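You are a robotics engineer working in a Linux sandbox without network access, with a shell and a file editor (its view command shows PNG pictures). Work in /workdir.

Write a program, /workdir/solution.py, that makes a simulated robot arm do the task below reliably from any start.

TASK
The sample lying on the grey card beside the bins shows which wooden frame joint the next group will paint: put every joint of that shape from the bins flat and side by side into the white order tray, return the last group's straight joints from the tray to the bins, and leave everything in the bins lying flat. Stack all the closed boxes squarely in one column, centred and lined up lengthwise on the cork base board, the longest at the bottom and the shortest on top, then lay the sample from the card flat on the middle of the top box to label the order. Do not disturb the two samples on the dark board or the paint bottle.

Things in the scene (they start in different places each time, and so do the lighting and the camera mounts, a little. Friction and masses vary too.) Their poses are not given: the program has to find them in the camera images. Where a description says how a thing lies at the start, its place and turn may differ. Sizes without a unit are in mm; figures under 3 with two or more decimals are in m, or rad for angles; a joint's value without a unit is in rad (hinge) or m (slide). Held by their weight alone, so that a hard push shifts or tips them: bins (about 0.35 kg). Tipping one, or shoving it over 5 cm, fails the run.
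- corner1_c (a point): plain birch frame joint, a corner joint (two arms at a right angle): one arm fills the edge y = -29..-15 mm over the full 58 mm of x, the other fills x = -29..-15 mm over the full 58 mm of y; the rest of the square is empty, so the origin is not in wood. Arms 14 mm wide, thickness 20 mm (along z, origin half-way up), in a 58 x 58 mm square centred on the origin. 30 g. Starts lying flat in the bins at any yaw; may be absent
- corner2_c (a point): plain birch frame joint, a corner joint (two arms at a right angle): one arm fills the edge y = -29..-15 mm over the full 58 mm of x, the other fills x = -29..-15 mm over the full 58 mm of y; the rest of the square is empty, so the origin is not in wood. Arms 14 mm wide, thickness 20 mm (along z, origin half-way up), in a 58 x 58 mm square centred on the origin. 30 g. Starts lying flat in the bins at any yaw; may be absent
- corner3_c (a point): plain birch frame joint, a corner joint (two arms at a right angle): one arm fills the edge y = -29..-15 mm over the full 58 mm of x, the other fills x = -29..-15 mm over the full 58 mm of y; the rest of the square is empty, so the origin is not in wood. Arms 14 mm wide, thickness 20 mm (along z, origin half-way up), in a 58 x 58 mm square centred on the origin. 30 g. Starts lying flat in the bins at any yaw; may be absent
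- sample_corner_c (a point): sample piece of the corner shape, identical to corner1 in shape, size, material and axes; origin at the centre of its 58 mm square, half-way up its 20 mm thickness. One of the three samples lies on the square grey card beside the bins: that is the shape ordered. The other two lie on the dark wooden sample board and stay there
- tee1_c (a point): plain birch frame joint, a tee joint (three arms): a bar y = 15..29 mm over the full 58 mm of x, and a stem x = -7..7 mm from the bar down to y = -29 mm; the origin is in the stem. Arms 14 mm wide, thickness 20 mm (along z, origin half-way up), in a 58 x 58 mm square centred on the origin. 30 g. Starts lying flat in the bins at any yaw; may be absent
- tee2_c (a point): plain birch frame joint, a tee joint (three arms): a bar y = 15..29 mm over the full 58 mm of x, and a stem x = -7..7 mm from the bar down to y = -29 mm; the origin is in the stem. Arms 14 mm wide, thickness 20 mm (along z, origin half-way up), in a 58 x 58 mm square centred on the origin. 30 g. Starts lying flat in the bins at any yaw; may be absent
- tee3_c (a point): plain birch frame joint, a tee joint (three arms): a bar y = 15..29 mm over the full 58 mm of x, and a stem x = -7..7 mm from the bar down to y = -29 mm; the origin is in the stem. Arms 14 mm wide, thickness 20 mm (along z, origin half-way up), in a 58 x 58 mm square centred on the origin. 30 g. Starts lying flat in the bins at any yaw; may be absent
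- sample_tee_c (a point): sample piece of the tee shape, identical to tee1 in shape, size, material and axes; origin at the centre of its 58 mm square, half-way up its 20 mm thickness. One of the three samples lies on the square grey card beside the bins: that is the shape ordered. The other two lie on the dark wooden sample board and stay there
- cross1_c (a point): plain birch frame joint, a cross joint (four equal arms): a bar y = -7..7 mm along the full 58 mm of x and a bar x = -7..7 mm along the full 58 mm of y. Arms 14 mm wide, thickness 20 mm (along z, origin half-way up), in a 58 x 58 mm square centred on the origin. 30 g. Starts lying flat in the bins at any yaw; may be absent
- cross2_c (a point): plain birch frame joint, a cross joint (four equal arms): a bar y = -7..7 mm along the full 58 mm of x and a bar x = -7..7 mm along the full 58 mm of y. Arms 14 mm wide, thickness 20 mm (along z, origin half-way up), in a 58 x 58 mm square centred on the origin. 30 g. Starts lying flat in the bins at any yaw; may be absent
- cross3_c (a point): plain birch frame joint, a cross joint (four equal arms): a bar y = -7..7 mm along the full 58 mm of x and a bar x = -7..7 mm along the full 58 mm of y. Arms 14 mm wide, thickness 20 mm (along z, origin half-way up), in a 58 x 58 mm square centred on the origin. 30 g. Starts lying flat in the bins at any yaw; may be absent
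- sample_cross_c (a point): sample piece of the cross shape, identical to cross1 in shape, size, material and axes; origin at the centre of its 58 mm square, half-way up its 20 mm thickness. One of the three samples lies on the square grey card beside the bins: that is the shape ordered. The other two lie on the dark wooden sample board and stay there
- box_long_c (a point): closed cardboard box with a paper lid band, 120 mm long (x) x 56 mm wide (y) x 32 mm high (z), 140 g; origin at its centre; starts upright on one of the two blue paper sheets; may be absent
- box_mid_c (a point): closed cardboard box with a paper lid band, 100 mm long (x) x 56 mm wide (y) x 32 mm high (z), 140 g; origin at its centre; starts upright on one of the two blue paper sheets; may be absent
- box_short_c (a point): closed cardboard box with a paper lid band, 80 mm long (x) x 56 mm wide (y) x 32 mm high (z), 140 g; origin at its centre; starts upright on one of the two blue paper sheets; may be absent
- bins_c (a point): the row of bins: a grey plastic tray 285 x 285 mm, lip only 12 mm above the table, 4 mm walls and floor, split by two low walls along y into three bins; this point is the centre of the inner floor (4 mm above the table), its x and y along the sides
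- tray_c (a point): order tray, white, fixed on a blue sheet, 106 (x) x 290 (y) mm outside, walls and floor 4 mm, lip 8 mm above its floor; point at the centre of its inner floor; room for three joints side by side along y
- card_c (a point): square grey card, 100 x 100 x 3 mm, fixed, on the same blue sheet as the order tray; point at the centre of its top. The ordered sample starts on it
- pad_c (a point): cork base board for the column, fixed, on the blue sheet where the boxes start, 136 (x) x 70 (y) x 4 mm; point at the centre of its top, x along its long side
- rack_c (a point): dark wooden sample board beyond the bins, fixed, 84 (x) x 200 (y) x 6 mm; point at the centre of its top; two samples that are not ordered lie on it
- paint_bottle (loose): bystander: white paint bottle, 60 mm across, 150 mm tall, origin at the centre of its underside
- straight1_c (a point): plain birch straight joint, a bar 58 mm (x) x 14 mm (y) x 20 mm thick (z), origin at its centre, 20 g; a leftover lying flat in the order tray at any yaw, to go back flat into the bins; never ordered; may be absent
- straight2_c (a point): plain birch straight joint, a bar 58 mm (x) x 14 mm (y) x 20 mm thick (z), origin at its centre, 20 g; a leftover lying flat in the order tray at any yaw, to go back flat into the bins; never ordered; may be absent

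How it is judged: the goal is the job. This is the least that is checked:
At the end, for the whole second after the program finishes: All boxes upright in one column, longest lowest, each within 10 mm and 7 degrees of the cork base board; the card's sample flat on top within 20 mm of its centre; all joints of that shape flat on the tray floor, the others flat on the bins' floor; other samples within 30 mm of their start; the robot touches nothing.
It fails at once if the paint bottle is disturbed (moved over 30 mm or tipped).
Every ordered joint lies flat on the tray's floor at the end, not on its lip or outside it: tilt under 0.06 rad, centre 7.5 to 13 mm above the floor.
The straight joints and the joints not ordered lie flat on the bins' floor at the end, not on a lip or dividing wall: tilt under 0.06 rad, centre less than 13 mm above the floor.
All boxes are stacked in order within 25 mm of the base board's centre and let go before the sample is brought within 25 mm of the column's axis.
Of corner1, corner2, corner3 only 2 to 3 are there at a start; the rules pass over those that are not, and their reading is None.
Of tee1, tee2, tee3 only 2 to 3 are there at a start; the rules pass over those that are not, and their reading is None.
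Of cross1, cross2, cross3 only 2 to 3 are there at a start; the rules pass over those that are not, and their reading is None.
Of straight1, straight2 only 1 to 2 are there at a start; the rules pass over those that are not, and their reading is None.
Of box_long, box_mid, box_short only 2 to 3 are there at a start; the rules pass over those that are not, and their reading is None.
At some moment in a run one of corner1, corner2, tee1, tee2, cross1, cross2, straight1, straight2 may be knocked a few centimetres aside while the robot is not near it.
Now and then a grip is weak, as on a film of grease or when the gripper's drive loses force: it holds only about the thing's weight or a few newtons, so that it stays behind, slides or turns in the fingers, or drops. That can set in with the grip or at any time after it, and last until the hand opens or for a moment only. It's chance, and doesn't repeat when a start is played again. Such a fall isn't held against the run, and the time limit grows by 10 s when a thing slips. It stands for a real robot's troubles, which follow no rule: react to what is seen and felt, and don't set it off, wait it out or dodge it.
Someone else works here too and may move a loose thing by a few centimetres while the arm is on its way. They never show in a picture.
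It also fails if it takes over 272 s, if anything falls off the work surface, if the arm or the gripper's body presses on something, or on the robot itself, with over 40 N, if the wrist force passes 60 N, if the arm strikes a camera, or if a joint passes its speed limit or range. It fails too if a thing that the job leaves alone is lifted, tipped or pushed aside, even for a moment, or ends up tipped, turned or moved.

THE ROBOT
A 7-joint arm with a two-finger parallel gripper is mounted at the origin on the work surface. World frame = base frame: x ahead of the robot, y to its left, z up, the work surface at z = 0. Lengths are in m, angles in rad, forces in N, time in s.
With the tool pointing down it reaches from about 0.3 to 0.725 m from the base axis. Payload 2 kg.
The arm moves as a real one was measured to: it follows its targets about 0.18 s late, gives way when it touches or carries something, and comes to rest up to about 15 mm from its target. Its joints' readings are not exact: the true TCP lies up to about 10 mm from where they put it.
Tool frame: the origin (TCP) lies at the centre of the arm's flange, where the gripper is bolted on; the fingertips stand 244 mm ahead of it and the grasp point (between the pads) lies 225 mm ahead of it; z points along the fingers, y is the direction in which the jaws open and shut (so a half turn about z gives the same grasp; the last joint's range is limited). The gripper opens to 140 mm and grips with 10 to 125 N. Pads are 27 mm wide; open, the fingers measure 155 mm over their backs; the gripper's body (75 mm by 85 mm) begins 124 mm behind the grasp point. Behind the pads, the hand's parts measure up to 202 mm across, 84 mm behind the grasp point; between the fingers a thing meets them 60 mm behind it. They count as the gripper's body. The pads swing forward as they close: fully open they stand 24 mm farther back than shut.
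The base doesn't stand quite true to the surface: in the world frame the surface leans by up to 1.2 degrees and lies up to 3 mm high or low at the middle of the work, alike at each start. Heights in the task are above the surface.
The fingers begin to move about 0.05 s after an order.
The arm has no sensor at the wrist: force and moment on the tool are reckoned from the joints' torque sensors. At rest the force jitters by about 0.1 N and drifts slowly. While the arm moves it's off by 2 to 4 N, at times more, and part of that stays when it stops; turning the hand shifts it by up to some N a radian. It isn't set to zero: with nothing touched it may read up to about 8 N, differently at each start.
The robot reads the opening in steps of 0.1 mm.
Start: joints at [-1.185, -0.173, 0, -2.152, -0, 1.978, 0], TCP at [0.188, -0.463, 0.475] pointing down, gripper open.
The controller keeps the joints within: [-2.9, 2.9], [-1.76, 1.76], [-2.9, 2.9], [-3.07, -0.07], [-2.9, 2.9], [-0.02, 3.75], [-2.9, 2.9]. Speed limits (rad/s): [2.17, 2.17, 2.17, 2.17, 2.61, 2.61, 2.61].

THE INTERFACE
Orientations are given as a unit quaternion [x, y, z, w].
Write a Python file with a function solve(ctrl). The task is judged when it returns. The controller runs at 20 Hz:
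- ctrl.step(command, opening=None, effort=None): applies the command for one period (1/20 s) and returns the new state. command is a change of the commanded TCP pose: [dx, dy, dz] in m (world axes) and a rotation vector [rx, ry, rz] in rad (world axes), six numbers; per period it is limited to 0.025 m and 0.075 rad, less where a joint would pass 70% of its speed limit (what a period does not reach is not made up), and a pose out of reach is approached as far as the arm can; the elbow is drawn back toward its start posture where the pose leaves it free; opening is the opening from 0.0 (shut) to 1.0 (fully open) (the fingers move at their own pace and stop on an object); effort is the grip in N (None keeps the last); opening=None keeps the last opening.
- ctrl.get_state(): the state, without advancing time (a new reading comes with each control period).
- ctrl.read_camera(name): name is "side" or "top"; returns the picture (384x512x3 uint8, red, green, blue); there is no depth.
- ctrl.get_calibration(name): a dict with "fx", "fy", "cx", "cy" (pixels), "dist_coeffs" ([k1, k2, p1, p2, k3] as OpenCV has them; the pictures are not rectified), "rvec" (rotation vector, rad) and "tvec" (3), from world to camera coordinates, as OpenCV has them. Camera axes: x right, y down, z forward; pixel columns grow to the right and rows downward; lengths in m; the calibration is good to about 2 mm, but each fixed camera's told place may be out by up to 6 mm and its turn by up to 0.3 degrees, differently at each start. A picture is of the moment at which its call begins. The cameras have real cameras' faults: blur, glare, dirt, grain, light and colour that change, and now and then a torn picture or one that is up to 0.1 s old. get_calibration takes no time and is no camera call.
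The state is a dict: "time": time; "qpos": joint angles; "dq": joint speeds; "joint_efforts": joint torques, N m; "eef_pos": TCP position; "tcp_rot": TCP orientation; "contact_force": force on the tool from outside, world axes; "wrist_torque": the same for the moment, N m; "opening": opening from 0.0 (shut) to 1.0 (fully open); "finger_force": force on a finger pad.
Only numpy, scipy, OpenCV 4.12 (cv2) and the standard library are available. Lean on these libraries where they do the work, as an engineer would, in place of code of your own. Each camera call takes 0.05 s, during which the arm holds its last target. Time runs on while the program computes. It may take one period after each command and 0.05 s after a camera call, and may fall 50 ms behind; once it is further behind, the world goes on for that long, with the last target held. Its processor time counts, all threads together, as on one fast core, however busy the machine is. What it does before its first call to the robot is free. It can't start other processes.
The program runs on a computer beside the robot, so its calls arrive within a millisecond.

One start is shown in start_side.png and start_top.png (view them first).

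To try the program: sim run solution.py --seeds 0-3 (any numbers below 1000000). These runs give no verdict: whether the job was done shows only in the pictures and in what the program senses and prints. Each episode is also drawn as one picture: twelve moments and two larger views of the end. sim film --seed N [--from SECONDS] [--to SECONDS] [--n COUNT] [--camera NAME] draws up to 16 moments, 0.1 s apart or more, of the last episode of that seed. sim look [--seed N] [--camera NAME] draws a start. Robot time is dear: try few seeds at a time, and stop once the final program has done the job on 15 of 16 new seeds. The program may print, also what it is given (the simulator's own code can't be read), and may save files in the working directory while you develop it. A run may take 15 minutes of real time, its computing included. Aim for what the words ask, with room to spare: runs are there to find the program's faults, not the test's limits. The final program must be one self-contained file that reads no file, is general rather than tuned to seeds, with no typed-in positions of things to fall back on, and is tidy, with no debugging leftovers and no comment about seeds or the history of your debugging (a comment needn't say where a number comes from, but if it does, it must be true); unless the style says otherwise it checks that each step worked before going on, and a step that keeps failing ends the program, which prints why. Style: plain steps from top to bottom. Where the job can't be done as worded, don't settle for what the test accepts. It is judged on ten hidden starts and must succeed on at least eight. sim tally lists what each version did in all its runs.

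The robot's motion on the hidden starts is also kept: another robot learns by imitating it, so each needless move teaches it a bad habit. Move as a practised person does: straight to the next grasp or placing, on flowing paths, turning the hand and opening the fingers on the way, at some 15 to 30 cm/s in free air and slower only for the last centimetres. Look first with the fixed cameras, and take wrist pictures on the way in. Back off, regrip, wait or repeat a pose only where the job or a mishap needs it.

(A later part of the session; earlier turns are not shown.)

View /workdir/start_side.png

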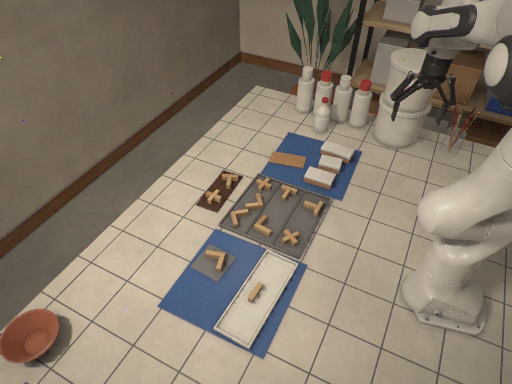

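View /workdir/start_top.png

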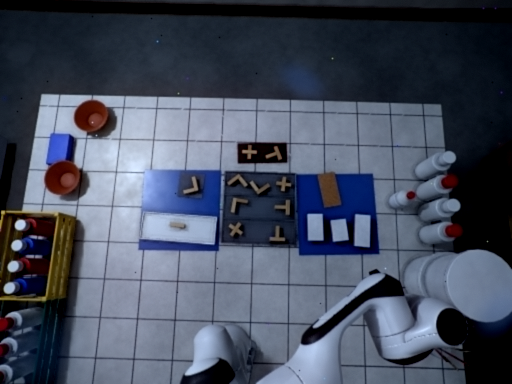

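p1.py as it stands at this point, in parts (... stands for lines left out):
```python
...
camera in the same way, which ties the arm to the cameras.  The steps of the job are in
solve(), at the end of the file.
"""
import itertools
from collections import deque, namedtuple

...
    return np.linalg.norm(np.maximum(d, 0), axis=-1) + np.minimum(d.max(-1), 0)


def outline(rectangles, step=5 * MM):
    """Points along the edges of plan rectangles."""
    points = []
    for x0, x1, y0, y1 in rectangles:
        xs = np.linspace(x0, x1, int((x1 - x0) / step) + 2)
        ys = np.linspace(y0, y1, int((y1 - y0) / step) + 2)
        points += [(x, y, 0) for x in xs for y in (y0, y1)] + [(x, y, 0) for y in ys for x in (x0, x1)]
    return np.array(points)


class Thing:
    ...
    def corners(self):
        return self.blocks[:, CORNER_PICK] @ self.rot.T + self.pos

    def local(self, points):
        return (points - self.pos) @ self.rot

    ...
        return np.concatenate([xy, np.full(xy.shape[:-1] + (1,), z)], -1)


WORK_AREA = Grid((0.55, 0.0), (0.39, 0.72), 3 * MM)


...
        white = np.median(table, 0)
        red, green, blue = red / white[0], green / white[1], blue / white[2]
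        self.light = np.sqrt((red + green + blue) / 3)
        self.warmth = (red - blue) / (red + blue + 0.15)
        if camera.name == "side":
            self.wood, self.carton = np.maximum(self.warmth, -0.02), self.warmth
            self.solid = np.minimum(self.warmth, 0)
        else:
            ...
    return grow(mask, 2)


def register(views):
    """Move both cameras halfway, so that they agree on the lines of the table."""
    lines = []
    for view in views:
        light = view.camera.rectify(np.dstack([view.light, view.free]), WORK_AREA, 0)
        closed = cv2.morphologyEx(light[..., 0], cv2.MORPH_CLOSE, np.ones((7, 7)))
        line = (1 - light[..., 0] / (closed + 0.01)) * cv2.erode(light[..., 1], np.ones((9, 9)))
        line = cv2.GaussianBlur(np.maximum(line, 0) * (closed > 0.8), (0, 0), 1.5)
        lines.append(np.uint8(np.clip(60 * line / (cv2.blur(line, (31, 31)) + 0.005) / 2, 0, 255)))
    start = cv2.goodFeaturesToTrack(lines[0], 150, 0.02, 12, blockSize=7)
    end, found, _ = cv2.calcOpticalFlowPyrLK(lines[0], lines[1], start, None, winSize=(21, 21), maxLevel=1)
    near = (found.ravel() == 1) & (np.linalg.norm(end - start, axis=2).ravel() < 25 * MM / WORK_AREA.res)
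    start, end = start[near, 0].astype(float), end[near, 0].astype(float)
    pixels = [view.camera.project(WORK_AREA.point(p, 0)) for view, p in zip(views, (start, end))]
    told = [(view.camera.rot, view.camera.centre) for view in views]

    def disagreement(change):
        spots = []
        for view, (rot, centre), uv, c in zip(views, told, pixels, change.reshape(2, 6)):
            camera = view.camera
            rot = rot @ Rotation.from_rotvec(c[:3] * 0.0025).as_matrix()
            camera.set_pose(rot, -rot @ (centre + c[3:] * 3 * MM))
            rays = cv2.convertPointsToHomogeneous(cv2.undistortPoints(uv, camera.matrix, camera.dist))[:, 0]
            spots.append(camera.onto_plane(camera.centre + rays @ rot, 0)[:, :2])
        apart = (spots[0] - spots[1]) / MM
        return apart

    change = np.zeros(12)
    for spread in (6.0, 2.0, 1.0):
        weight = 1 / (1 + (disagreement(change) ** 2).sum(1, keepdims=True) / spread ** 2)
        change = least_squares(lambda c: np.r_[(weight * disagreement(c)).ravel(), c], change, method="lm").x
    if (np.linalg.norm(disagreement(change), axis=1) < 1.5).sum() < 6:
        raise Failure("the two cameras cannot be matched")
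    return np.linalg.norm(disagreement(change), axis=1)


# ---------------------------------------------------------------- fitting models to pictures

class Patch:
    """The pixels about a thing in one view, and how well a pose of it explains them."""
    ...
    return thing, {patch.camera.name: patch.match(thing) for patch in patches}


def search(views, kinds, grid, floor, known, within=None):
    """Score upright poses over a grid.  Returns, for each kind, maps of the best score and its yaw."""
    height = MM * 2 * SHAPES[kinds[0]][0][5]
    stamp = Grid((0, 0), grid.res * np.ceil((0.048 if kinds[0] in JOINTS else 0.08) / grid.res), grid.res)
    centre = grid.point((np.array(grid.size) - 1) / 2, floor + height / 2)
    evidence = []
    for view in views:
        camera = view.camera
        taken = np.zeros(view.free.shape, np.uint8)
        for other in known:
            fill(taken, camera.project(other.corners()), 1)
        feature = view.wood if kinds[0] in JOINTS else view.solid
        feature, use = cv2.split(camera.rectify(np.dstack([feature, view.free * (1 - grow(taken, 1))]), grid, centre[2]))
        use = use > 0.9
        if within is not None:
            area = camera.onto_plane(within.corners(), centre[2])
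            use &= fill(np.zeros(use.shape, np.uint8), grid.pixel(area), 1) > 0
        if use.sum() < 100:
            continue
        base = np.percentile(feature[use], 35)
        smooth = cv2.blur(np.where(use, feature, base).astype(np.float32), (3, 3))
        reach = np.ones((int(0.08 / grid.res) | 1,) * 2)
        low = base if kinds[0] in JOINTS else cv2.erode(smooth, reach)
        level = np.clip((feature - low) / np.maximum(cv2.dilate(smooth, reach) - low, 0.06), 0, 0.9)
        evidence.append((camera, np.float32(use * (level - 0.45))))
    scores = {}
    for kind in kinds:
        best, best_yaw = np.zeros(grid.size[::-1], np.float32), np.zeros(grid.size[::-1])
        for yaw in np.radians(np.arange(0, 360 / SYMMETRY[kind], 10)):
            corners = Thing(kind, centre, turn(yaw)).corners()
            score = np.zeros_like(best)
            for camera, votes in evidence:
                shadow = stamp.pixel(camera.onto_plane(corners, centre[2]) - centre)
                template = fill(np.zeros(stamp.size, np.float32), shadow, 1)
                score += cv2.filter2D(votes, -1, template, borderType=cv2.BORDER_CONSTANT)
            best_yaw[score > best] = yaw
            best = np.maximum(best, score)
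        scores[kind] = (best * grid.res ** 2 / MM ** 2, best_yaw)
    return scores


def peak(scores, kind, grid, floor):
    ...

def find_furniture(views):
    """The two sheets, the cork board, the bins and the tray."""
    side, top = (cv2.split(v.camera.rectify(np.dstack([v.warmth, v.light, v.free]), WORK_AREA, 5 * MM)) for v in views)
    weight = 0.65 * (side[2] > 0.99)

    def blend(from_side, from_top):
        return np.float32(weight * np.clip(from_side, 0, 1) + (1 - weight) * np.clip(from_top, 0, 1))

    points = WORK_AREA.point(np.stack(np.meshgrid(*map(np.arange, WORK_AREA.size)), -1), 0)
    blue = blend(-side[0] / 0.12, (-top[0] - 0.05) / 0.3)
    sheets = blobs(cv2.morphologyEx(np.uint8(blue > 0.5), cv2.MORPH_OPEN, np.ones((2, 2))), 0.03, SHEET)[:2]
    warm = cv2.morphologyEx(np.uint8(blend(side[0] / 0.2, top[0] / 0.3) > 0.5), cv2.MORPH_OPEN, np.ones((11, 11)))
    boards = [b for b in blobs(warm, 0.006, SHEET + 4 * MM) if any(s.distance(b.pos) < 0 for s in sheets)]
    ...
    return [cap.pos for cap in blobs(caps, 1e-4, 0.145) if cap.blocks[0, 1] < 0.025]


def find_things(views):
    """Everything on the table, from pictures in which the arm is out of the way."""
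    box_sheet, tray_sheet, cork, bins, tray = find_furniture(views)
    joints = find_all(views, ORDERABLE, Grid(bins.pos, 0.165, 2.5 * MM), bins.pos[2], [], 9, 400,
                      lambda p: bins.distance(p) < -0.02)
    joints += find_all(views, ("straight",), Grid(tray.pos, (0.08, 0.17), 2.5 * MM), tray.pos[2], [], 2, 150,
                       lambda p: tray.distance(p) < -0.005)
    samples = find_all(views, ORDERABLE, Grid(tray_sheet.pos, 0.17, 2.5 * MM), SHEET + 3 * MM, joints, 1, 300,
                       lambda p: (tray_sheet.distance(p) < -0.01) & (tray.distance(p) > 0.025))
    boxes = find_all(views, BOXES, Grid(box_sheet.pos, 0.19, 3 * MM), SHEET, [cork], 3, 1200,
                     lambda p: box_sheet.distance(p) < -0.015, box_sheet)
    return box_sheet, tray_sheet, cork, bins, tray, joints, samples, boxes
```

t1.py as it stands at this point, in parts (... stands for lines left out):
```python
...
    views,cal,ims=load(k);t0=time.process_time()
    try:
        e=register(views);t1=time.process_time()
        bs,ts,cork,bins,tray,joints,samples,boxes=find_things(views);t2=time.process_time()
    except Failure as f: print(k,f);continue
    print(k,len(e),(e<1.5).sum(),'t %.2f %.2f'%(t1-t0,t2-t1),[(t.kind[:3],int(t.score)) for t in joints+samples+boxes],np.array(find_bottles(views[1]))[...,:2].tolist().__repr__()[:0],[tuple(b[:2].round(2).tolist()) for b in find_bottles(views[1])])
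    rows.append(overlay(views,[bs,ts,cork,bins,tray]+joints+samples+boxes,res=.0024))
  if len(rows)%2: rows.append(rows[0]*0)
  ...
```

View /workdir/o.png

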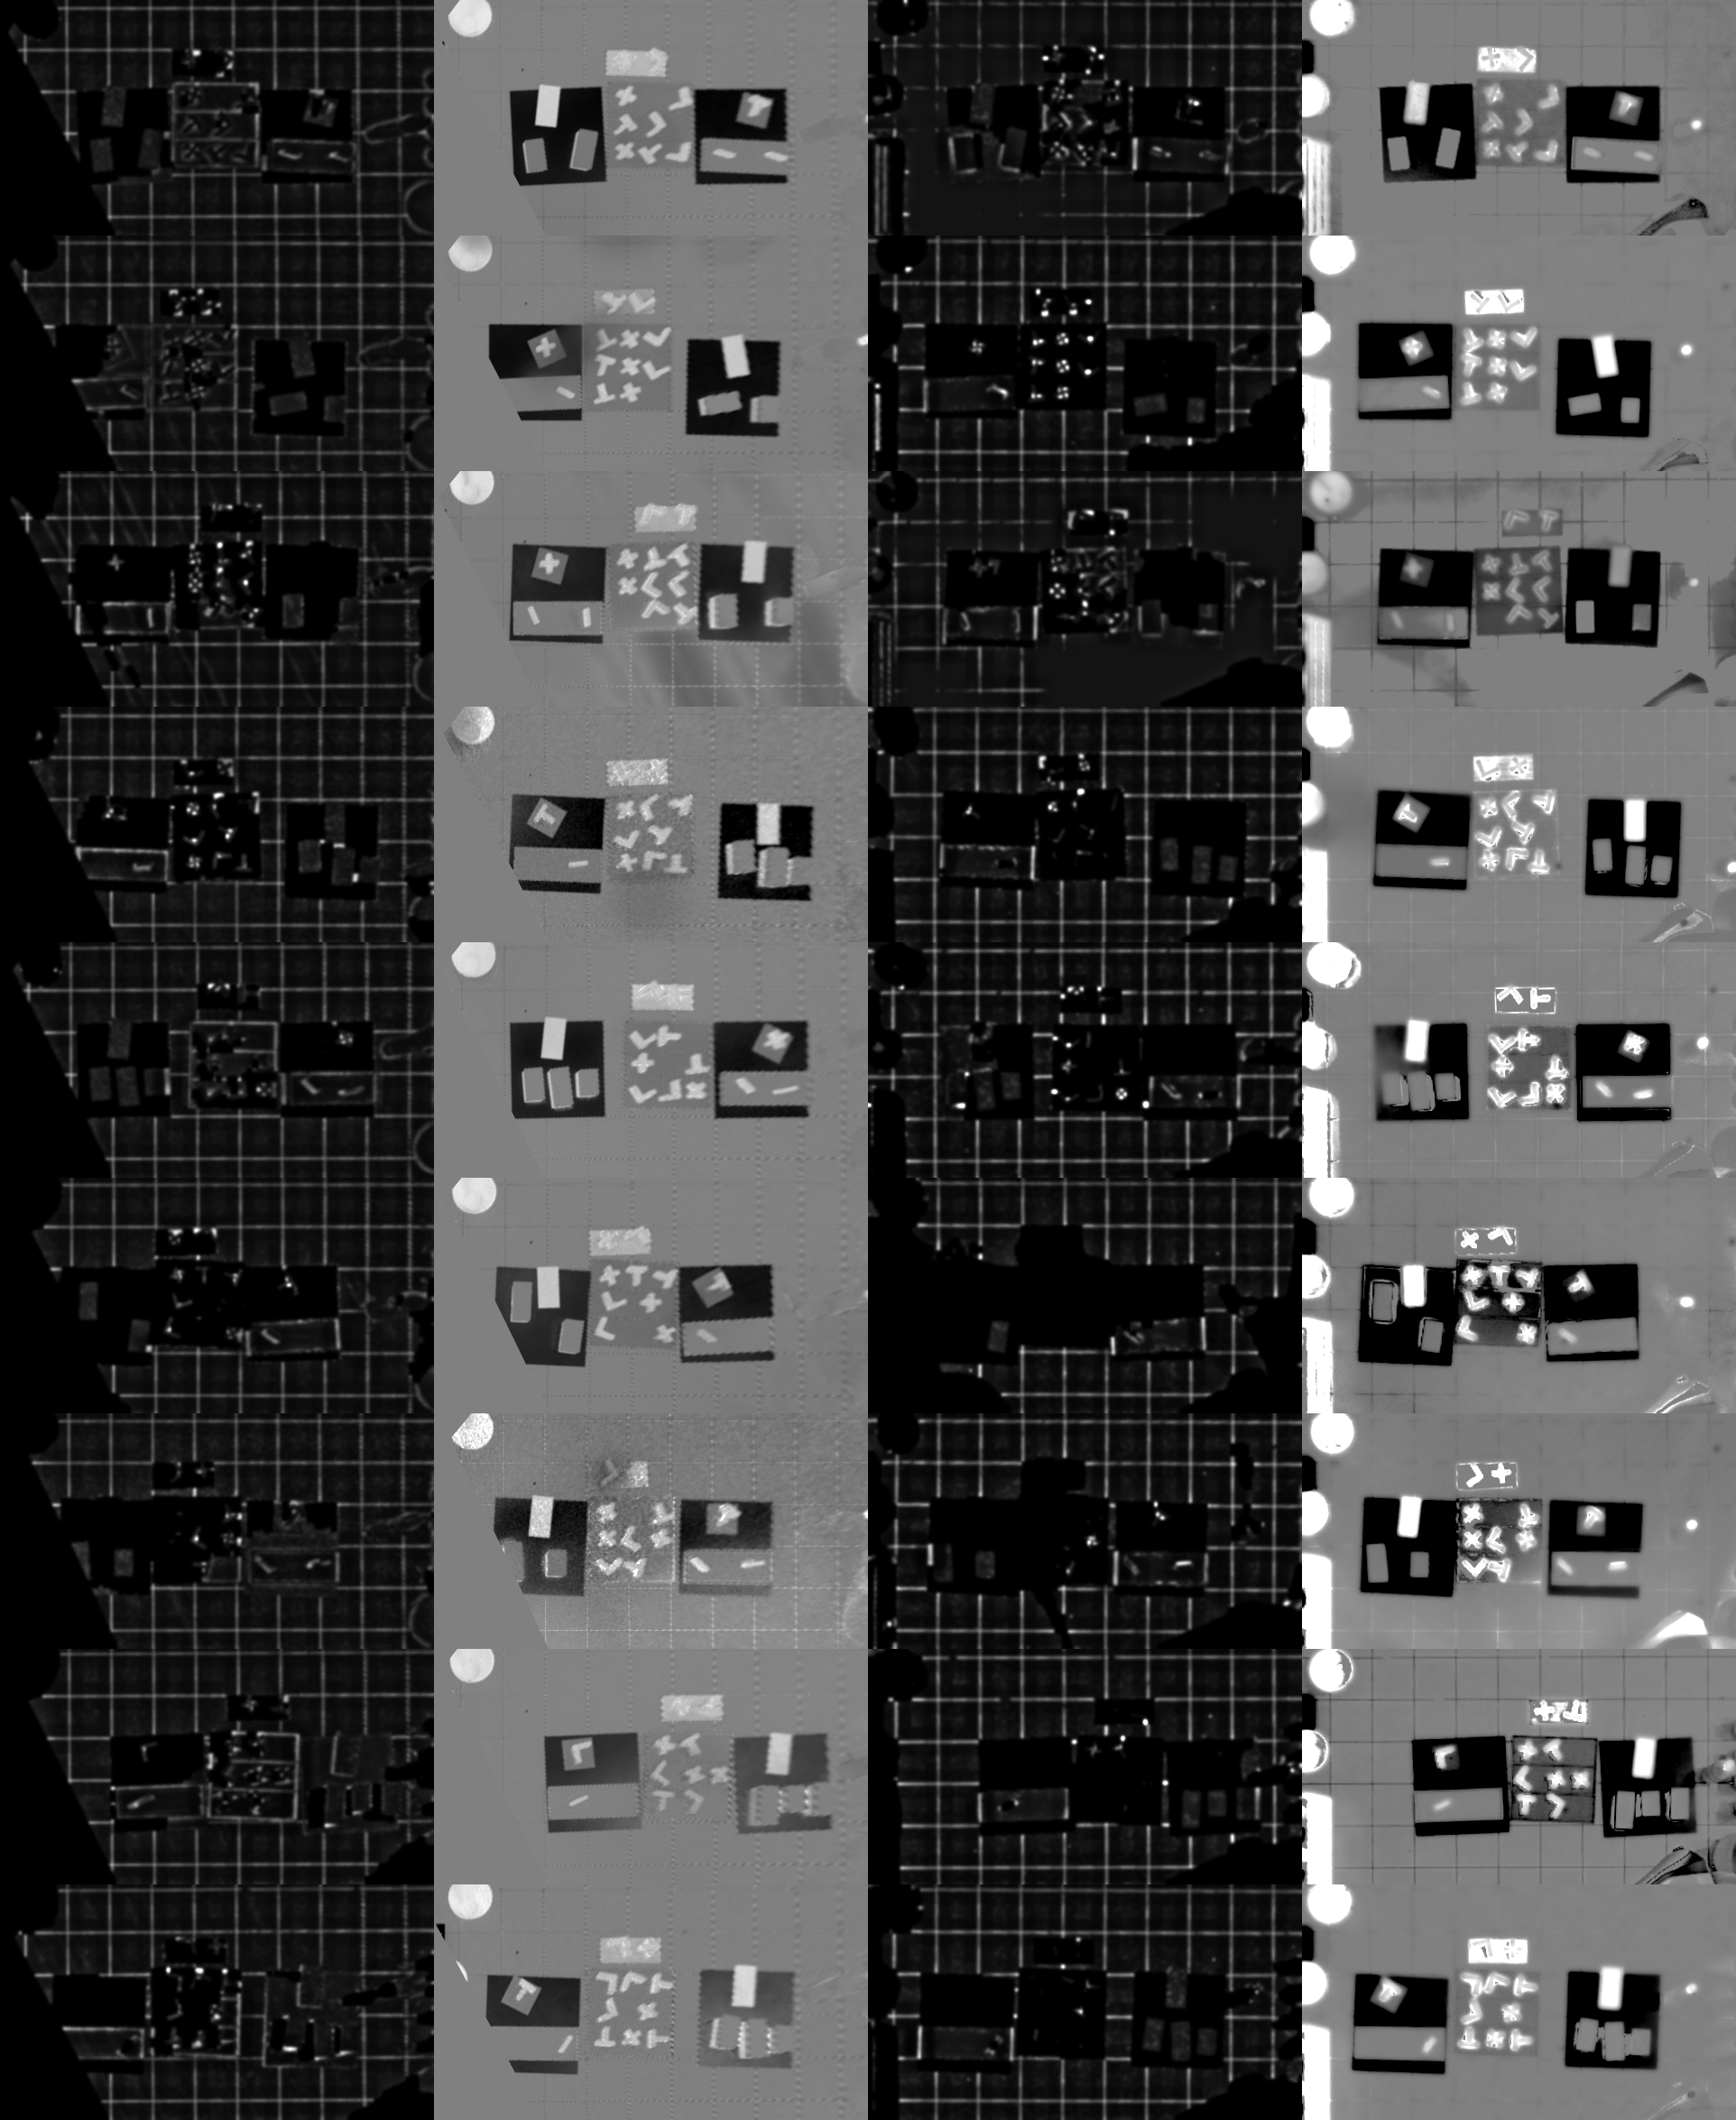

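```bash
cd /workdir; cat > ed.py <<'E'
import re,sys
def swap(fn,name,new):
    s=open(fn).read()
    m=re.search(r'^( *)(def|class) %s\b.*?(?=^\1(def |class |@|# ---|[A-Z_]+ = )|^(def |class |# ---|[A-Z_]+ = )|\Z)'%name,s,re.S|re.M)
    gap='\n\n\n' if not m.group(1) or not s[m.end():].startswith(' ') else '\n\n'
    s=s[:m.start()]+(new.strip('\n')+gap if new.strip() else '')+s[m.end():]
    open(fn,'w').write(s.rstrip('\n')+'\n')
def rep(fn,a,b,n=1):
    s=open(fn).read(); assert s.count(a)==n,(s.count(a),a); open(fn,'w').write(s.replace(a,b))
E
cat > e1.py <<'E'
from ed import *
f='p1.py'
rep(f,'WORK_AREA = Grid((0.55, 0.0), (0.39, 0.72), 3 * MM)','WORK_AREA = Grid((0.55, -0.04), (0.39, 0.66), 3 * MM)')
rep(f,"        self.warmth = (red - blue) / (red + blue + 0.15)\n","        self.warmth = (red - blue) / (red + blue + 0.15)\n        self.blueness = (blue - green) / (blue + green + 0.4)\n")
swap(f,'register','''
def register(views):
    """Nudge both cameras, within their stated errors, until they agree on the lines of the table."""
    maps = [cv2.split(view.camera.rectify(np.dstack([view.light, view.warmth, view.free]), WORK_AREA, 0)) for view in views]
    lines, bare = [], 1
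    for light, warmth, free in maps:
        closed = cv2.morphologyEx(light, cv2.MORPH_CLOSE, np.ones((7, 7)))
        line = cv2.GaussianBlur((closed - light) / (closed + 0.01), (0, 0), 1.5)
        lines.append(np.uint8(np.clip(30 * line / (cv2.blur(line, (31, 31)) + 0.002), 0, 255)))
        plain = (np.abs(cv2.blur(warmth, (5, 5))) < 0.1) & (closed > 0.65) & (free > 0.99)
        bare = bare * cv2.erode(np.uint8(plain), np.ones((11, 11)))
    start = cv2.goodFeaturesToTrack(np.minimum(lines[0], 120), 80, 0.1, 15, mask=bare, blockSize=5)
    if start is None:
        raise Failure("the table shows nothing to match the cameras on")
    end, found, _ = cv2.calcOpticalFlowPyrLK(lines[0], lines[1], start, None, winSize=(17, 17), maxLevel=1)
    near = (found.ravel() == 1) & (np.linalg.norm(end - start, axis=2).ravel() < 25 * MM / WORK_AREA.res)
    cameras = [view.camera for view in views]
    told = [(camera.rot, camera.centre) for camera in cameras]
    rays = [WORK_AREA.point(p[near, 0], 0) @ camera.rot.T + camera.shift for camera, p in zip(cameras, (start, end))]

    def apart(change):
        spots = []
        for camera, (rot, centre), ray, c in zip(cameras, told, rays, change.reshape(2, 6)):
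            rot = rot @ Rotation.from_rotvec(c[:3] * 0.0025).as_matrix()
            camera.set_pose(rot, -rot @ (centre + c[3:] * 3 * MM))
            spots.append(camera.onto_plane(camera.centre + ray @ rot, 0)[:, :2])
        return (spots[0] - spots[1]) / MM

    change = np.zeros(12)
    error = apart(change) - np.median(apart(change), 0)
    for spread in (4.0, 2.0, 1.0):
        weight = 1.5 / (1 + (error ** 2).sum(1, keepdims=True) / spread ** 2)
        change = least_squares(lambda c: np.r_[(weight * apart(c)).ravel(), c], change).x
        error = apart(change)
    if (np.linalg.norm(error, axis=1) < 2).sum() < 5:
        raise Failure("the two cameras cannot be matched")
    return np.linalg.norm(error, axis=1)
''')
swap(f,'search','''
def search(views, kinds, grid, floor, known, within=None):
    """Correlate upright poses over a grid.  Returns, for each kind, maps of the best score and its yaw."""
    joints = kinds[0] in JOINTS
    stamp = Grid((0, 0), grid.res * np.ceil((0.054 if joints else 0.084) / grid.res), grid.res)
    centre = grid.point((np.array(grid.size) - 1) / 2, floor + MM * SHAPES[kinds[0]][0][5])
    span = (int((0.06 if joints else 0.11) / grid.res) | 1,) * 2
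    evidence = []
    for view in views:
        camera = view.camera
        taken = np.zeros(view.free.shape, np.uint8)
        for other in known:
            fill(taken, camera.project(other.corners()), 1)
        layers = np.dstack([view.wood if joints else view.solid, view.free * (1 - grow(taken, 1))])
        feature, use = cv2.split(camera.rectify(layers, grid, centre[2]))
        use = np.float32(use > 0.9)
        if within is not None:
            use *= fill(np.zeros_like(use), grid.pixel(camera.onto_plane(within.corners(), centre[2])), 1)
        if use.sum() > 100:
            share = cv2.blur(use, span) + 1e-3
            feature = use * (feature - cv2.blur(use * feature, span) / share)
            evidence.append((camera, feature / np.sqrt(cv2.blur(feature ** 2, span) / share + 0.015 ** 2)))
    scores = {}
    for kind in kinds:
        best, best_yaw = np.zeros(grid.size[::-1], np.float32), np.zeros(grid.size[::-1])
        for yaw in np.radians(np.arange(0, 360 / SYMMETRY[kind], 12 if joints else 10)):
            corners = Thing(kind, centre, turn(yaw)).corners()
            score = np.zeros_like(best)
            for camera, votes in evidence:
                shape = fill(np.zeros(stamp.size, np.uint8), stamp.pixel(camera.onto_plane(corners, centre[2]) - centre), 1)
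                rim = grow(shape, 3) - shape
                if not joints:
                    shape = shape - cv2.erode(shape, np.ones((9, 9)))
                template = np.float32(shape / shape.sum() - rim / rim.sum()) * np.sqrt(shape.sum() * grid.res ** 2 / 1.5e-3)
                score += cv2.filter2D(votes, -1, template, borderType=cv2.BORDER_CONSTANT) / len(evidence)
            best_yaw[score > best] = yaw
            best = np.maximum(best, score)
        scores[kind] = (best, best_yaw)
    return scores
''')
swap(f,'peak','')
swap(f,'find_all','''
def proposals(views, kinds, grid, floor, known, allowed, within=None):
    """Upright things at the peaks of the search whose centres are allowed, best first."""
    found = []
    for kind, (score, yaw) in search(views, kinds, grid, floor, known, within).items():
        for row, column in np.argwhere((score == cv2.dilate(score, np.ones((7, 7)))) & (score > 0.5)):
            thing = Thing(kind, grid.point((column, row), floor + MM * SHAPES[kind][0][5]), turn(yaw[row, column]))
            thing.score = score[row, column]
            found.append(thing)
    return [thing for thing in sorted(found, key=lambda t: -t.score)[:150] if allowed(thing.pos)]


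def gap_between(a, b):
    """The distance in plan between two things; negative if they overlap."""
    if np.linalg.norm(a.pos - b.pos) > 0.2:
        return 0.06
    return min(b.distance(a.rim()).min(), a.distance(b.rim()).min())


def find_all(views, kinds, grid, floor, known, allowed, most, within=None):
    """Find up to `most` things that do not overlap, each as the kind that fits the pictures best."""
    waiting, rivals = proposals(views, kinds, grid, floor, known, allowed, within), []
    while waiting and len(rivals) < most:
        first = waiting[0]
        group = [first] + [t for t in waiting[1:] if np.linalg.norm(t.pos - first.pos) < 0.025 and t.score > 0.85 * first.score]
        rivals.append(group[:3])
        waiting = [t for t in waiting if t not in group and gap_between(t, first) > -3 * MM]
    found = []
    for group in rivals:
        others = known + found + [g[0] for g in rivals[rivals.index(group) + 1:] if g[0].score > 0.6 * group[0].score]
        thing, match = max((refine(views, rough, others, 1) for rough in group), key=lambda fit: sum(fit[1].values()))
        thing.score, thing.match, thing.n = group[0].score, match, len(group)
        found.append(thing)
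    return found
''')
rep(f,'''    def local(self, points):''','''    def rim(self):
        """Points along the outline, and along the middle of each block."""
        return outline(tuple(map(tuple, self.blocks[:, :4]))) @ self.rot.T + self.pos

    def local(self, points):''')
rep(f,'def outline(','@functools.lru_cache\ndef outline(')
rep(f,'import itertools','import functools\nimport itertools')
rep(f,'''    """Points along the edges of plan rectangles."""''','''    """Points along the edges of plan rectangles, and their centres."""''')
rep(f,'''for x in (x0, x1)]
    return''','''for x in (x0, x1)]
        points.append(((x0 + x1) / 2, (y0 + y1) / 2, 0))
    return''')
rep(f,'''        """Points along the outline, and along the middle of each block."""\n''','')
rep(f,"np.dstack([v.warmth, v.light, v.free])","np.dstack([v.warmth, v.light, v.free, v.blueness])")
rep(f,"weight = 0.65 * (side[2] > 0.99)","weight = 0.55 * (side[2] > 0.99)")
rep(f,"blue = blend(-side[0] / 0.12, (-top[0] - 0.05) / 0.3)","blue = blend(side[0] / np.percentile(side[0][::3, ::3], 10), top[3] / np.percentile(top[3][::3, ::3], 90))")
rep(f,"np.uint8(blue > 0.5), cv2.MORPH_OPEN","np.uint8(blue > 0.45), cv2.MORPH_OPEN")
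swap(f,'find_things','''
def find_things(views):
    """Everything on the table, from pictures in which the arm is out of the way."""
    box_sheet, tray_sheet, cork, bins, tray = find_furniture(views)
    joints = find_all(views, ORDERABLE, Grid(bins.pos, 0.16, 3 * MM), bins.pos[2], [], lambda p: bins.distance(p) < -0.02, 9)
    joints += find_all(views, ("straight",), Grid(tray.pos, (0.08, 0.17), 3 * MM), tray.pos[2], [], lambda p: tray.distance(p) < -0.008, 2)
    samples = find_all(views, ORDERABLE, Grid(tray_sheet.pos, (0.16, 0.17), 3 * MM), SHEET + 3 * MM, joints,
                       lambda p: tray_sheet.distance(p) < -0.01 and tray.distance(p) > 0.025, 1)
    boxes = find_all(views, BOXES, Grid(box_sheet.pos, 0.19, 3 * MM), SHEET, [cork, box_sheet][:1],
                     lambda p: box_sheet.distance(p) < -0.015, 3, box_sheet)
    return box_sheet, tray_sheet, cork, bins, tray, joints, samples, boxes
''')
rep(f,"thing, match = max((refine(views, rough, others, 1)","thing, match = max((refine(views, rough, others + ([within] if within else []), 1)")
rep('t1.py',"[(t.kind[:3],int(t.score)) for t in joints+samples+boxes],np.array(find_bottles(views[1]))[...,:2].tolist().__repr__()[:0],[tuple(b[:2].round(2).tolist()) for b in find_bottles(views[1])])","' '.join('%s%d:%.1f/%s'%(t.kind[:3],t.n,t.score,'/'.join('%d'%(100*m) for m in t.match.values())) for t in joints+samples+boxes))")
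E
python3 e1.py; export OPENBLAS_NUM_THREADS=1; python3 t1.py 18 36; cp o.png o2.png; python3 t1.py 0 18
```

View /workdir/o.png

```text
18 59 36 t 0.02 0.56 cor1:2.1/85/90 cor1:2.0/87/91 tee1:2.0/92/91 tee1:2.0/92/91 cro1:1.9/88/89 cro1:1.9/90/88 tee1:1.9/90/89 cro1:1.9/90/88 cor1:1.8/88/91 str1:1.7/94/86 cor1:1.6/49/89 lon1:3.2/92/97 mid1:2.7/93/95 mid2:0.8/19/-1
19 66 37 t 0.02 0.53 cor1:2.1/93/92 tee1:2.0/92/91 cor1:2.0/79/91 cro1:2.0/91/90 tee1:2.0/88/90 tee1:2.0/90/89 cro1:1.9/87/91 str1:1.6/95/94 cro1:2.0/89/91 mid1:2.8/80/97 lon1:2.8/79/96 mid2:1.0/13/15
20 73 32 t 0.02 0.58 cor1:2.3/93/95 cro1:2.1/92/93 cro1:2.0/89/94 tee1:1.9/89/79 cro1:1.9/90/87 cor1:1.6/34/92 tee3:1.1/17/93 cro3:0.7/76/44 str1:1.6/91/86 cro1:2.1/86/93 sho1:2.8/91/90 lon1:2.7/94/89 mid1:2.3/92/94
21 65 34 t 0.02 0.54 cor1:2.0/85/85 cor1:2.0/85/86 tee1:2.0/89/85 tee1:2.0/86/85 tee1:1.9/88/85 cro1:1.9/82/85 cor1:1.8/79/86 cro1:1.7/80/86 str1:1.6/94/88 tee1:1.9/86/82 mid1:2.7/84/98 lon1:2.6/88/98 sho1:2.0/93/98
22 75 39 t 0.02 0.62 tee1:2.2/94/93 tee1:2.1/92/92 cro1:2.1/94/91 cor1:2.1/95/92 cro1:2.1/91/92 tee3:1.0/38/72 tee3:0.9/35/70 cor1:0.9/55/35 tee3:0.7/42/57 str1:1.6/94/90 str1:1.6/95/90 tee1:2.0/93/91 lon1:2.6/90/96 mid1:2.2/90/88 sho1:2.0/88/71
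23 73 41 t 0.02 0.54 cor1:2.1/92/82 cro1:2.0/87/80 cor1:1.9/91/78 tee1:1.9/87/83 cro1:1.9/86/82 tee1:1.8/87/79 cro3:1.8/86/81 str1:1.6/84/86 str1:0.5/19/35 cro2:1.8/84/78 mid1:2.7/91/96 lon1:2.4/79/97 sho1:2.4/86/97
24 74 38 t 0.02 0.53 tee1:2.1/91/89 cor1:2.1/95/88 tee1:2.1/94/89 cor1:2.1/96/87 cro1:2.0/94/89 cro1:2.0/94/87 cor1:2.0/94/87 str1:1.8/91/92 str1:1.6/96/88 cro1:2.2/94/91 lon1:2.7/90/89 sho1:2.5/92/97 mid1:2.0/92/64
25 73 38 t 0.02 0.55 cor1:2.1/91/92 cro1:2.0/92/91 tee1:2.0/85/90 tee1:2.0/94/91 tee1:1.9/89/91 cor1:1.9/89/90 cor1:1.9/91/91 cro1:1.9/83/92 cro1:1.8/84/91 str1:1.7/95/92 str1:1.6/89/93 cro1:2.1/89/90 lon1:3.4/94/96 sho1:2.7/95/97 lon1:0.7/39/-10
26 76 47 t 0.02 0.56 cor1:2.3/95/96 tee1:2.2/95/96 cro1:2.1/90/92 cro1:2.0/94/91 tee2:1.6/63/62 cor1:1.2/26/95 tee2:1.0/16/96 tee3:0.6/56/9 str1:1.5/92/84 cro1:2.1/93/88 lon1:2.6/88/97 mid1:2.6/88/97 sho1:2.4/90/91
27 62 39 t 0.02 0.62 cor1:2.0/87/87 tee1:2.0/89/87 tee1:1.9/87/87 cro1:1.9/88/85 cro1:1.8/86/86 cro1:1.8/86/86 cor3:1.1/78/62 tee3:1.1/56/60 cro1:0.8/62/37 str1:1.6/90/94 str1:0.5/28/16 cro1:1.9/90/86 sho1:2.9/84/98 mid1:2.6/78/98 lon2:0.9/-1/22
28 75 43 t 0.02 0.58 cor1:2.1/83/91 tee2:1.9/78/89 cro1:1.8/73/88 cro1:1.8/78/86 tee1:1.8/85/87 cor1:1.6/63/85 tee2:1.0/46/83 cor1:0.7/31/20 cor1:0.5/31/24 str1:1.7/91/92 str1:1.7/89/90 cro1:2.0/85/82 lon1:2.7/86/95 mid1:2.3/79/95 sho1:2.0/79/96
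29 70 43 t 0.02 0.59 cor1:2.0/94/79 cor1:2.0/93/80 cor1:1.9/85/83 cro1:1.9/94/82 cro2:1.9/93/81 tee2:1.8/90/82 cro1:1.8/91/80 tee2:1.8/91/79 str1:1.6/93/83 cro1:2.0/86/87 lon1:3.3/89/97 sho1:2.6/95/98 lon2:0.7/-11/-55
30 72 38 t 0.02 0.56 tee1:2.1/86/94 cor1:2.1/81/96 cro1:2.1/86/96 cor1:2.0/90/96 tee1:2.0/84/95 cro1:1.9/83/96 cro1:1.9/86/95 str1:1.4/92/88 cor1:2.2/92/94 lon1:2.5/89/97 mid1:1.9/80/91 sho1:1.7/86/97
31 68 34 t 0.02 0.60 cor1:2.2/94/92 tee1:2.1/93/92 tee1:2.1/90/93 tee1:2.0/95/91 cor1:2.0/86/94 cro1:2.0/95/93 cro1:1.9/92/92 cro1:1.9/93/93 cor1:1.9/87/92 str1:1.6/94/90 str1:1.5/92/88 cor1:2.1/95/90 lon1:2.6/87/95 mid1:2.5/91/97 sho1:2.2/87/95
32 76 39 t 0.02 0.55 cor1:2.2/95/90 cro1:2.1/95/92 cro1:2.0/95/87 tee1:2.0/96/78 cor1:2.0/97/75 tee1:2.0/96/78 str1:1.5/94/83 str1:0.6/17/43 tee1:2.0/94/86 mid1:3.1/92/96 lon1:2.8/92/96 lon2:0.7/31/52
33 70 30 t 0.02 0.56 cor1:2.1/94/92 cor1:2.1/91/92 tee1:2.1/96/91 cro1:2.0/94/91 cor1:1.9/91/92 tee1:1.8/92/91 cro1:1.7/93/90 str1:1.7/92/92 str1:1.5/91/91 cor1:2.2/88/88 mid1:2.6/97/97 lon1:2.5/97/97 sho1:2.3/97/97
34 73 45 t 0.02 0.59 cor1:2.0/92/82 cro1:1.9/89/84 cor1:1.9/90/81 tee1:1.9/92/78 cro1:1.9/81/83 tee1:1.9/84/80 cor1:1.8/71/80 tee1:1.6/87/79 str1:1.6/92/84 str1:1.6/95/86 cro1:1.8/85/81 lon1:2.6/90/97 sho1:2.6/92/96 mid1:2.5/85/97
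35 69 44 t 0.02 0.67 cor1:2.1/93/91 cro1:2.0/95/93 tee1:2.0/92/92 cor1:1.8/52/90 tee3:1.6/61/64 tee1:1.6/55/60 cro2:1.2/26/91 cor2:0.6/54/34 tee3:0.6/50/15 str1:1.5/96/89 str1:1.0/98/91 tee1:2.2/92/91 lon1:2.8/94/97 mid3:2.8/92/97 sho1:2.4/94/98
0 73 33 t 0.02 0.56 tee1:2.3/95/95 cor1:2.3/97/97 cro1:2.2/95/95 cor1:2.2/94/95 cro1:1.9/96/82 tee1:1.7/96/54 str1:1.8/96/92 str1:1.6/92/88 tee1:2.3/96/94 sho1:2.6/94/97 mid1:2.4/95/95 lon2:2.0/90/95
1 75 41 t 0.02 0.57 tee1:2.3/94/96 tee1:2.3/94/96 cor1:2.2/95/96 cor1:2.2/94/95 cro1:2.2/95/96 cro1:2.1/93/96 cro1:2.0/92/96 str1:1.5/93/89 tee1:2.2/97/95 lon1:3.0/95/95 mid1:2.8/95/95 sho1:2.4/96/94
2 78 48 t 0.02 0.61 cor1:2.2/89/94 cor1:2.2/93/93 tee1:2.1/94/93 tee2:2.1/95/92 tee1:2.1/94/93 cro1:2.1/92/92 cro1:2.0/93/93 cro1:2.0/92/92 str1:1.6/96/88 cor1:2.4/94/94 lon1:2.6/92/97 mid1:2.3/93/95 mid3:0.6/67/53
3 79 44 t 0.02 0.54 tee1:2.2/91/94 cor1:2.2/92/93 cor1:2.2/91/93 cro1:2.1/89/93 cro1:2.0/89/93 tee1:2.0/89/94 str1:1.6/92/89 cro1:2.1/89/92 sho1:2.3/91/97 lon1:2.3/88/97 mid2:1.0/26/27
4 75 34 t 0.02 0.59 cor1:2.1/83/94 cor1:2.1/76/93 cro1:2.0/76/91 cro1:1.9/76/90 tee1:1.9/69/92 cro1:1.9/76/92 tee2:1.8/69/91 cor2:0.9/31/37 tee1:0.5/17/32 str1:1.7/91/91 str1:1.6/86/84 tee1:2.0/81/86 sho1:2.2/75/96 lon1:1.9/65/94 lon2:0.6/6/-15
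5 77 50 t 0.02 0.58 tee1:2.3/96/97 cor1:2.3/97/94 cor1:2.3/96/97 tee1:2.3/96/96 tee1:2.2/95/96 cro1:2.2/95/96 cro1:2.2/96/95 cro1:2.2/96/96 str1:1.1/96/38 str1:0.9/95/36 cro1:2.1/95/94 mid1:2.7/92/98 sho1:2.6/93/97 lon2:1.1/-14/-5
6 50 34 t 0.02 0.60 cor1:2.1/88/92 tee1:2.1/95/92 cor1:1.9/35/91 cor1:1.5/53/72 tee1:1.5/80/64 tee1:1.4/58/55 cro3:0.9/26/66 tee2:0.6/39/21 str1:1.7/94/92 cro1:2.2/94/90 lon1:2.4/82/96 mid2:2.2/79/97 sho2:2.2/77/94
7 77 50 t 0.02 0.58 cor1:2.2/89/94 cor1:2.1/92/91 cor1:2.1/90/94 tee1:2.1/92/92 cro1:2.0/86/91 cro1:2.0/91/91 tee1:2.0/87/91 cro1:2.0/89/91 str1:1.6/94/89 str1:1.6/92/91 cro1:2.1/92/92 mid1:2.5/81/97 sho1:2.4/83/97 lon3:0.8/27/57
8 69 48 t 0.02 0.54 cor1:2.2/94/94 cor1:2.2/94/93 tee1:2.1/92/91 tee1:2.1/93/91 cro1:2.0/93/90 cro1:2.0/91/89 cro1:1.9/91/92 str1:1.6/90/94 tee1:1.9/86/92 mid1:3.0/96/94 lon1:2.6/96/95 lon1:0.5/19/0
9 57 27 t 0.02 0.58 cor1:2.2/95/87 cor1:2.1/95/89 cor1:2.1/96/91 tee1:2.1/95/84 cro1:2.0/95/89 tee1:2.0/95/81 cro1:1.9/94/82 str1:1.8/92/93 str1:1.8/94/91 tee1:2.2/92/88 lon1:3.3/96/86 mid1:2.8/96/81 mid3:0.7/56/16
10 72 41 t 0.02 0.58 cor1:2.1/95/91 tee1:2.0/95/91 cor1:2.0/94/91 tee1:2.0/91/89 cro1:2.0/94/90 cro1:2.0/96/90 cro1:1.9/94/90 tee1:1.7/94/90 str1:1.6/90/89 cro1:1.9/88/88 mid1:3.2/94/98 sho1:2.5/96/97 mid3:1.0/28/25
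11 the blue sheets and the cork board are not all in sight
12 78 34 t 0.02 0.58 cor1:2.1/92/91 cor1:2.1/94/88 tee1:2.1/91/91 tee1:2.1/92/90 tee1:2.0/86/90 cor1:2.0/90/91 cro1:1.9/89/90 cro1:1.9/86/91 str1:1.6/94/92 tee1:1.9/89/92 mid1:2.6/73/97 lon1:2.3/77/96 sho1:2.0/74/94
13 75 44 t 0.02 0.58 cor1:2.2/94/96 cor1:2.2/94/93 tee1:2.2/95/95 tee1:2.1/96/92 cro1:2.1/94/91 tee2:2.1/93/95 cor1:2.0/92/94 cro1:2.0/94/95 str1:1.7/95/89 str2:0.5/15/31 cro1:2.3/95/93 mid1:2.5/89/96 lon1:2.4/89/91 sho1:1.8/92/71
14 76 46 t 0.02 0.58 cor1:2.3/89/95 cor1:2.2/87/95 tee1:2.2/85/94 tee1:2.1/81/96 cro1:2.0/86/95 cro1:1.9/84/93 cor1:1.9/72/96 str1:1.4/90/79 str1:0.5/16/20 cro1:2.1/85/93 lon1:2.9/88/95 mid1:2.8/96/96 lon1:0.5/-39/-117
15 74 46 t 0.03 0.63 cor1:2.1/93/95 tee1:2.1/81/93 cor1:2.0/85/93 cro1:2.0/86/93 tee1:1.9/83/93 tee1:1.9/77/93 cro1:1.9/83/93 cor1:1.6/91/93 str1:1.6/88/90 str1:1.5/88/89 tee1:2.2/90/92 lon1:3.0/85/97 sho1:2.5/90/97 sho3:0.6/-9/-69
16 73 44 t 0.02 0.57 cor1:2.0/91/89 cor1:2.0/90/89 tee1:2.0/88/88 cro1:1.9/88/87 cro1:1.9/89/88 cro1:1.9/86/86 tee1:1.9/86/87 cor1:1.5/88/86 str1:1.6/92/91 cro1:2.0/92/87 lon1:2.8/71/97 sho1:2.4/87/96 mid1:2.3/85/95
17 73 37 t 0.02 0.63 cor1:2.2/93/96 tee1:2.2/92/96 cro1:2.1/93/96 cro1:2.1/93/95 cor1:2.1/92/96 tee1:2.1/95/96 cro1:2.1/93/95 cor1:2.0/91/96 str1:1.7/94/90 cro1:2.2/93/95 sho1:2.5/89/96 lon2:1.7/90/96 lon2:0.7/0/-84
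```

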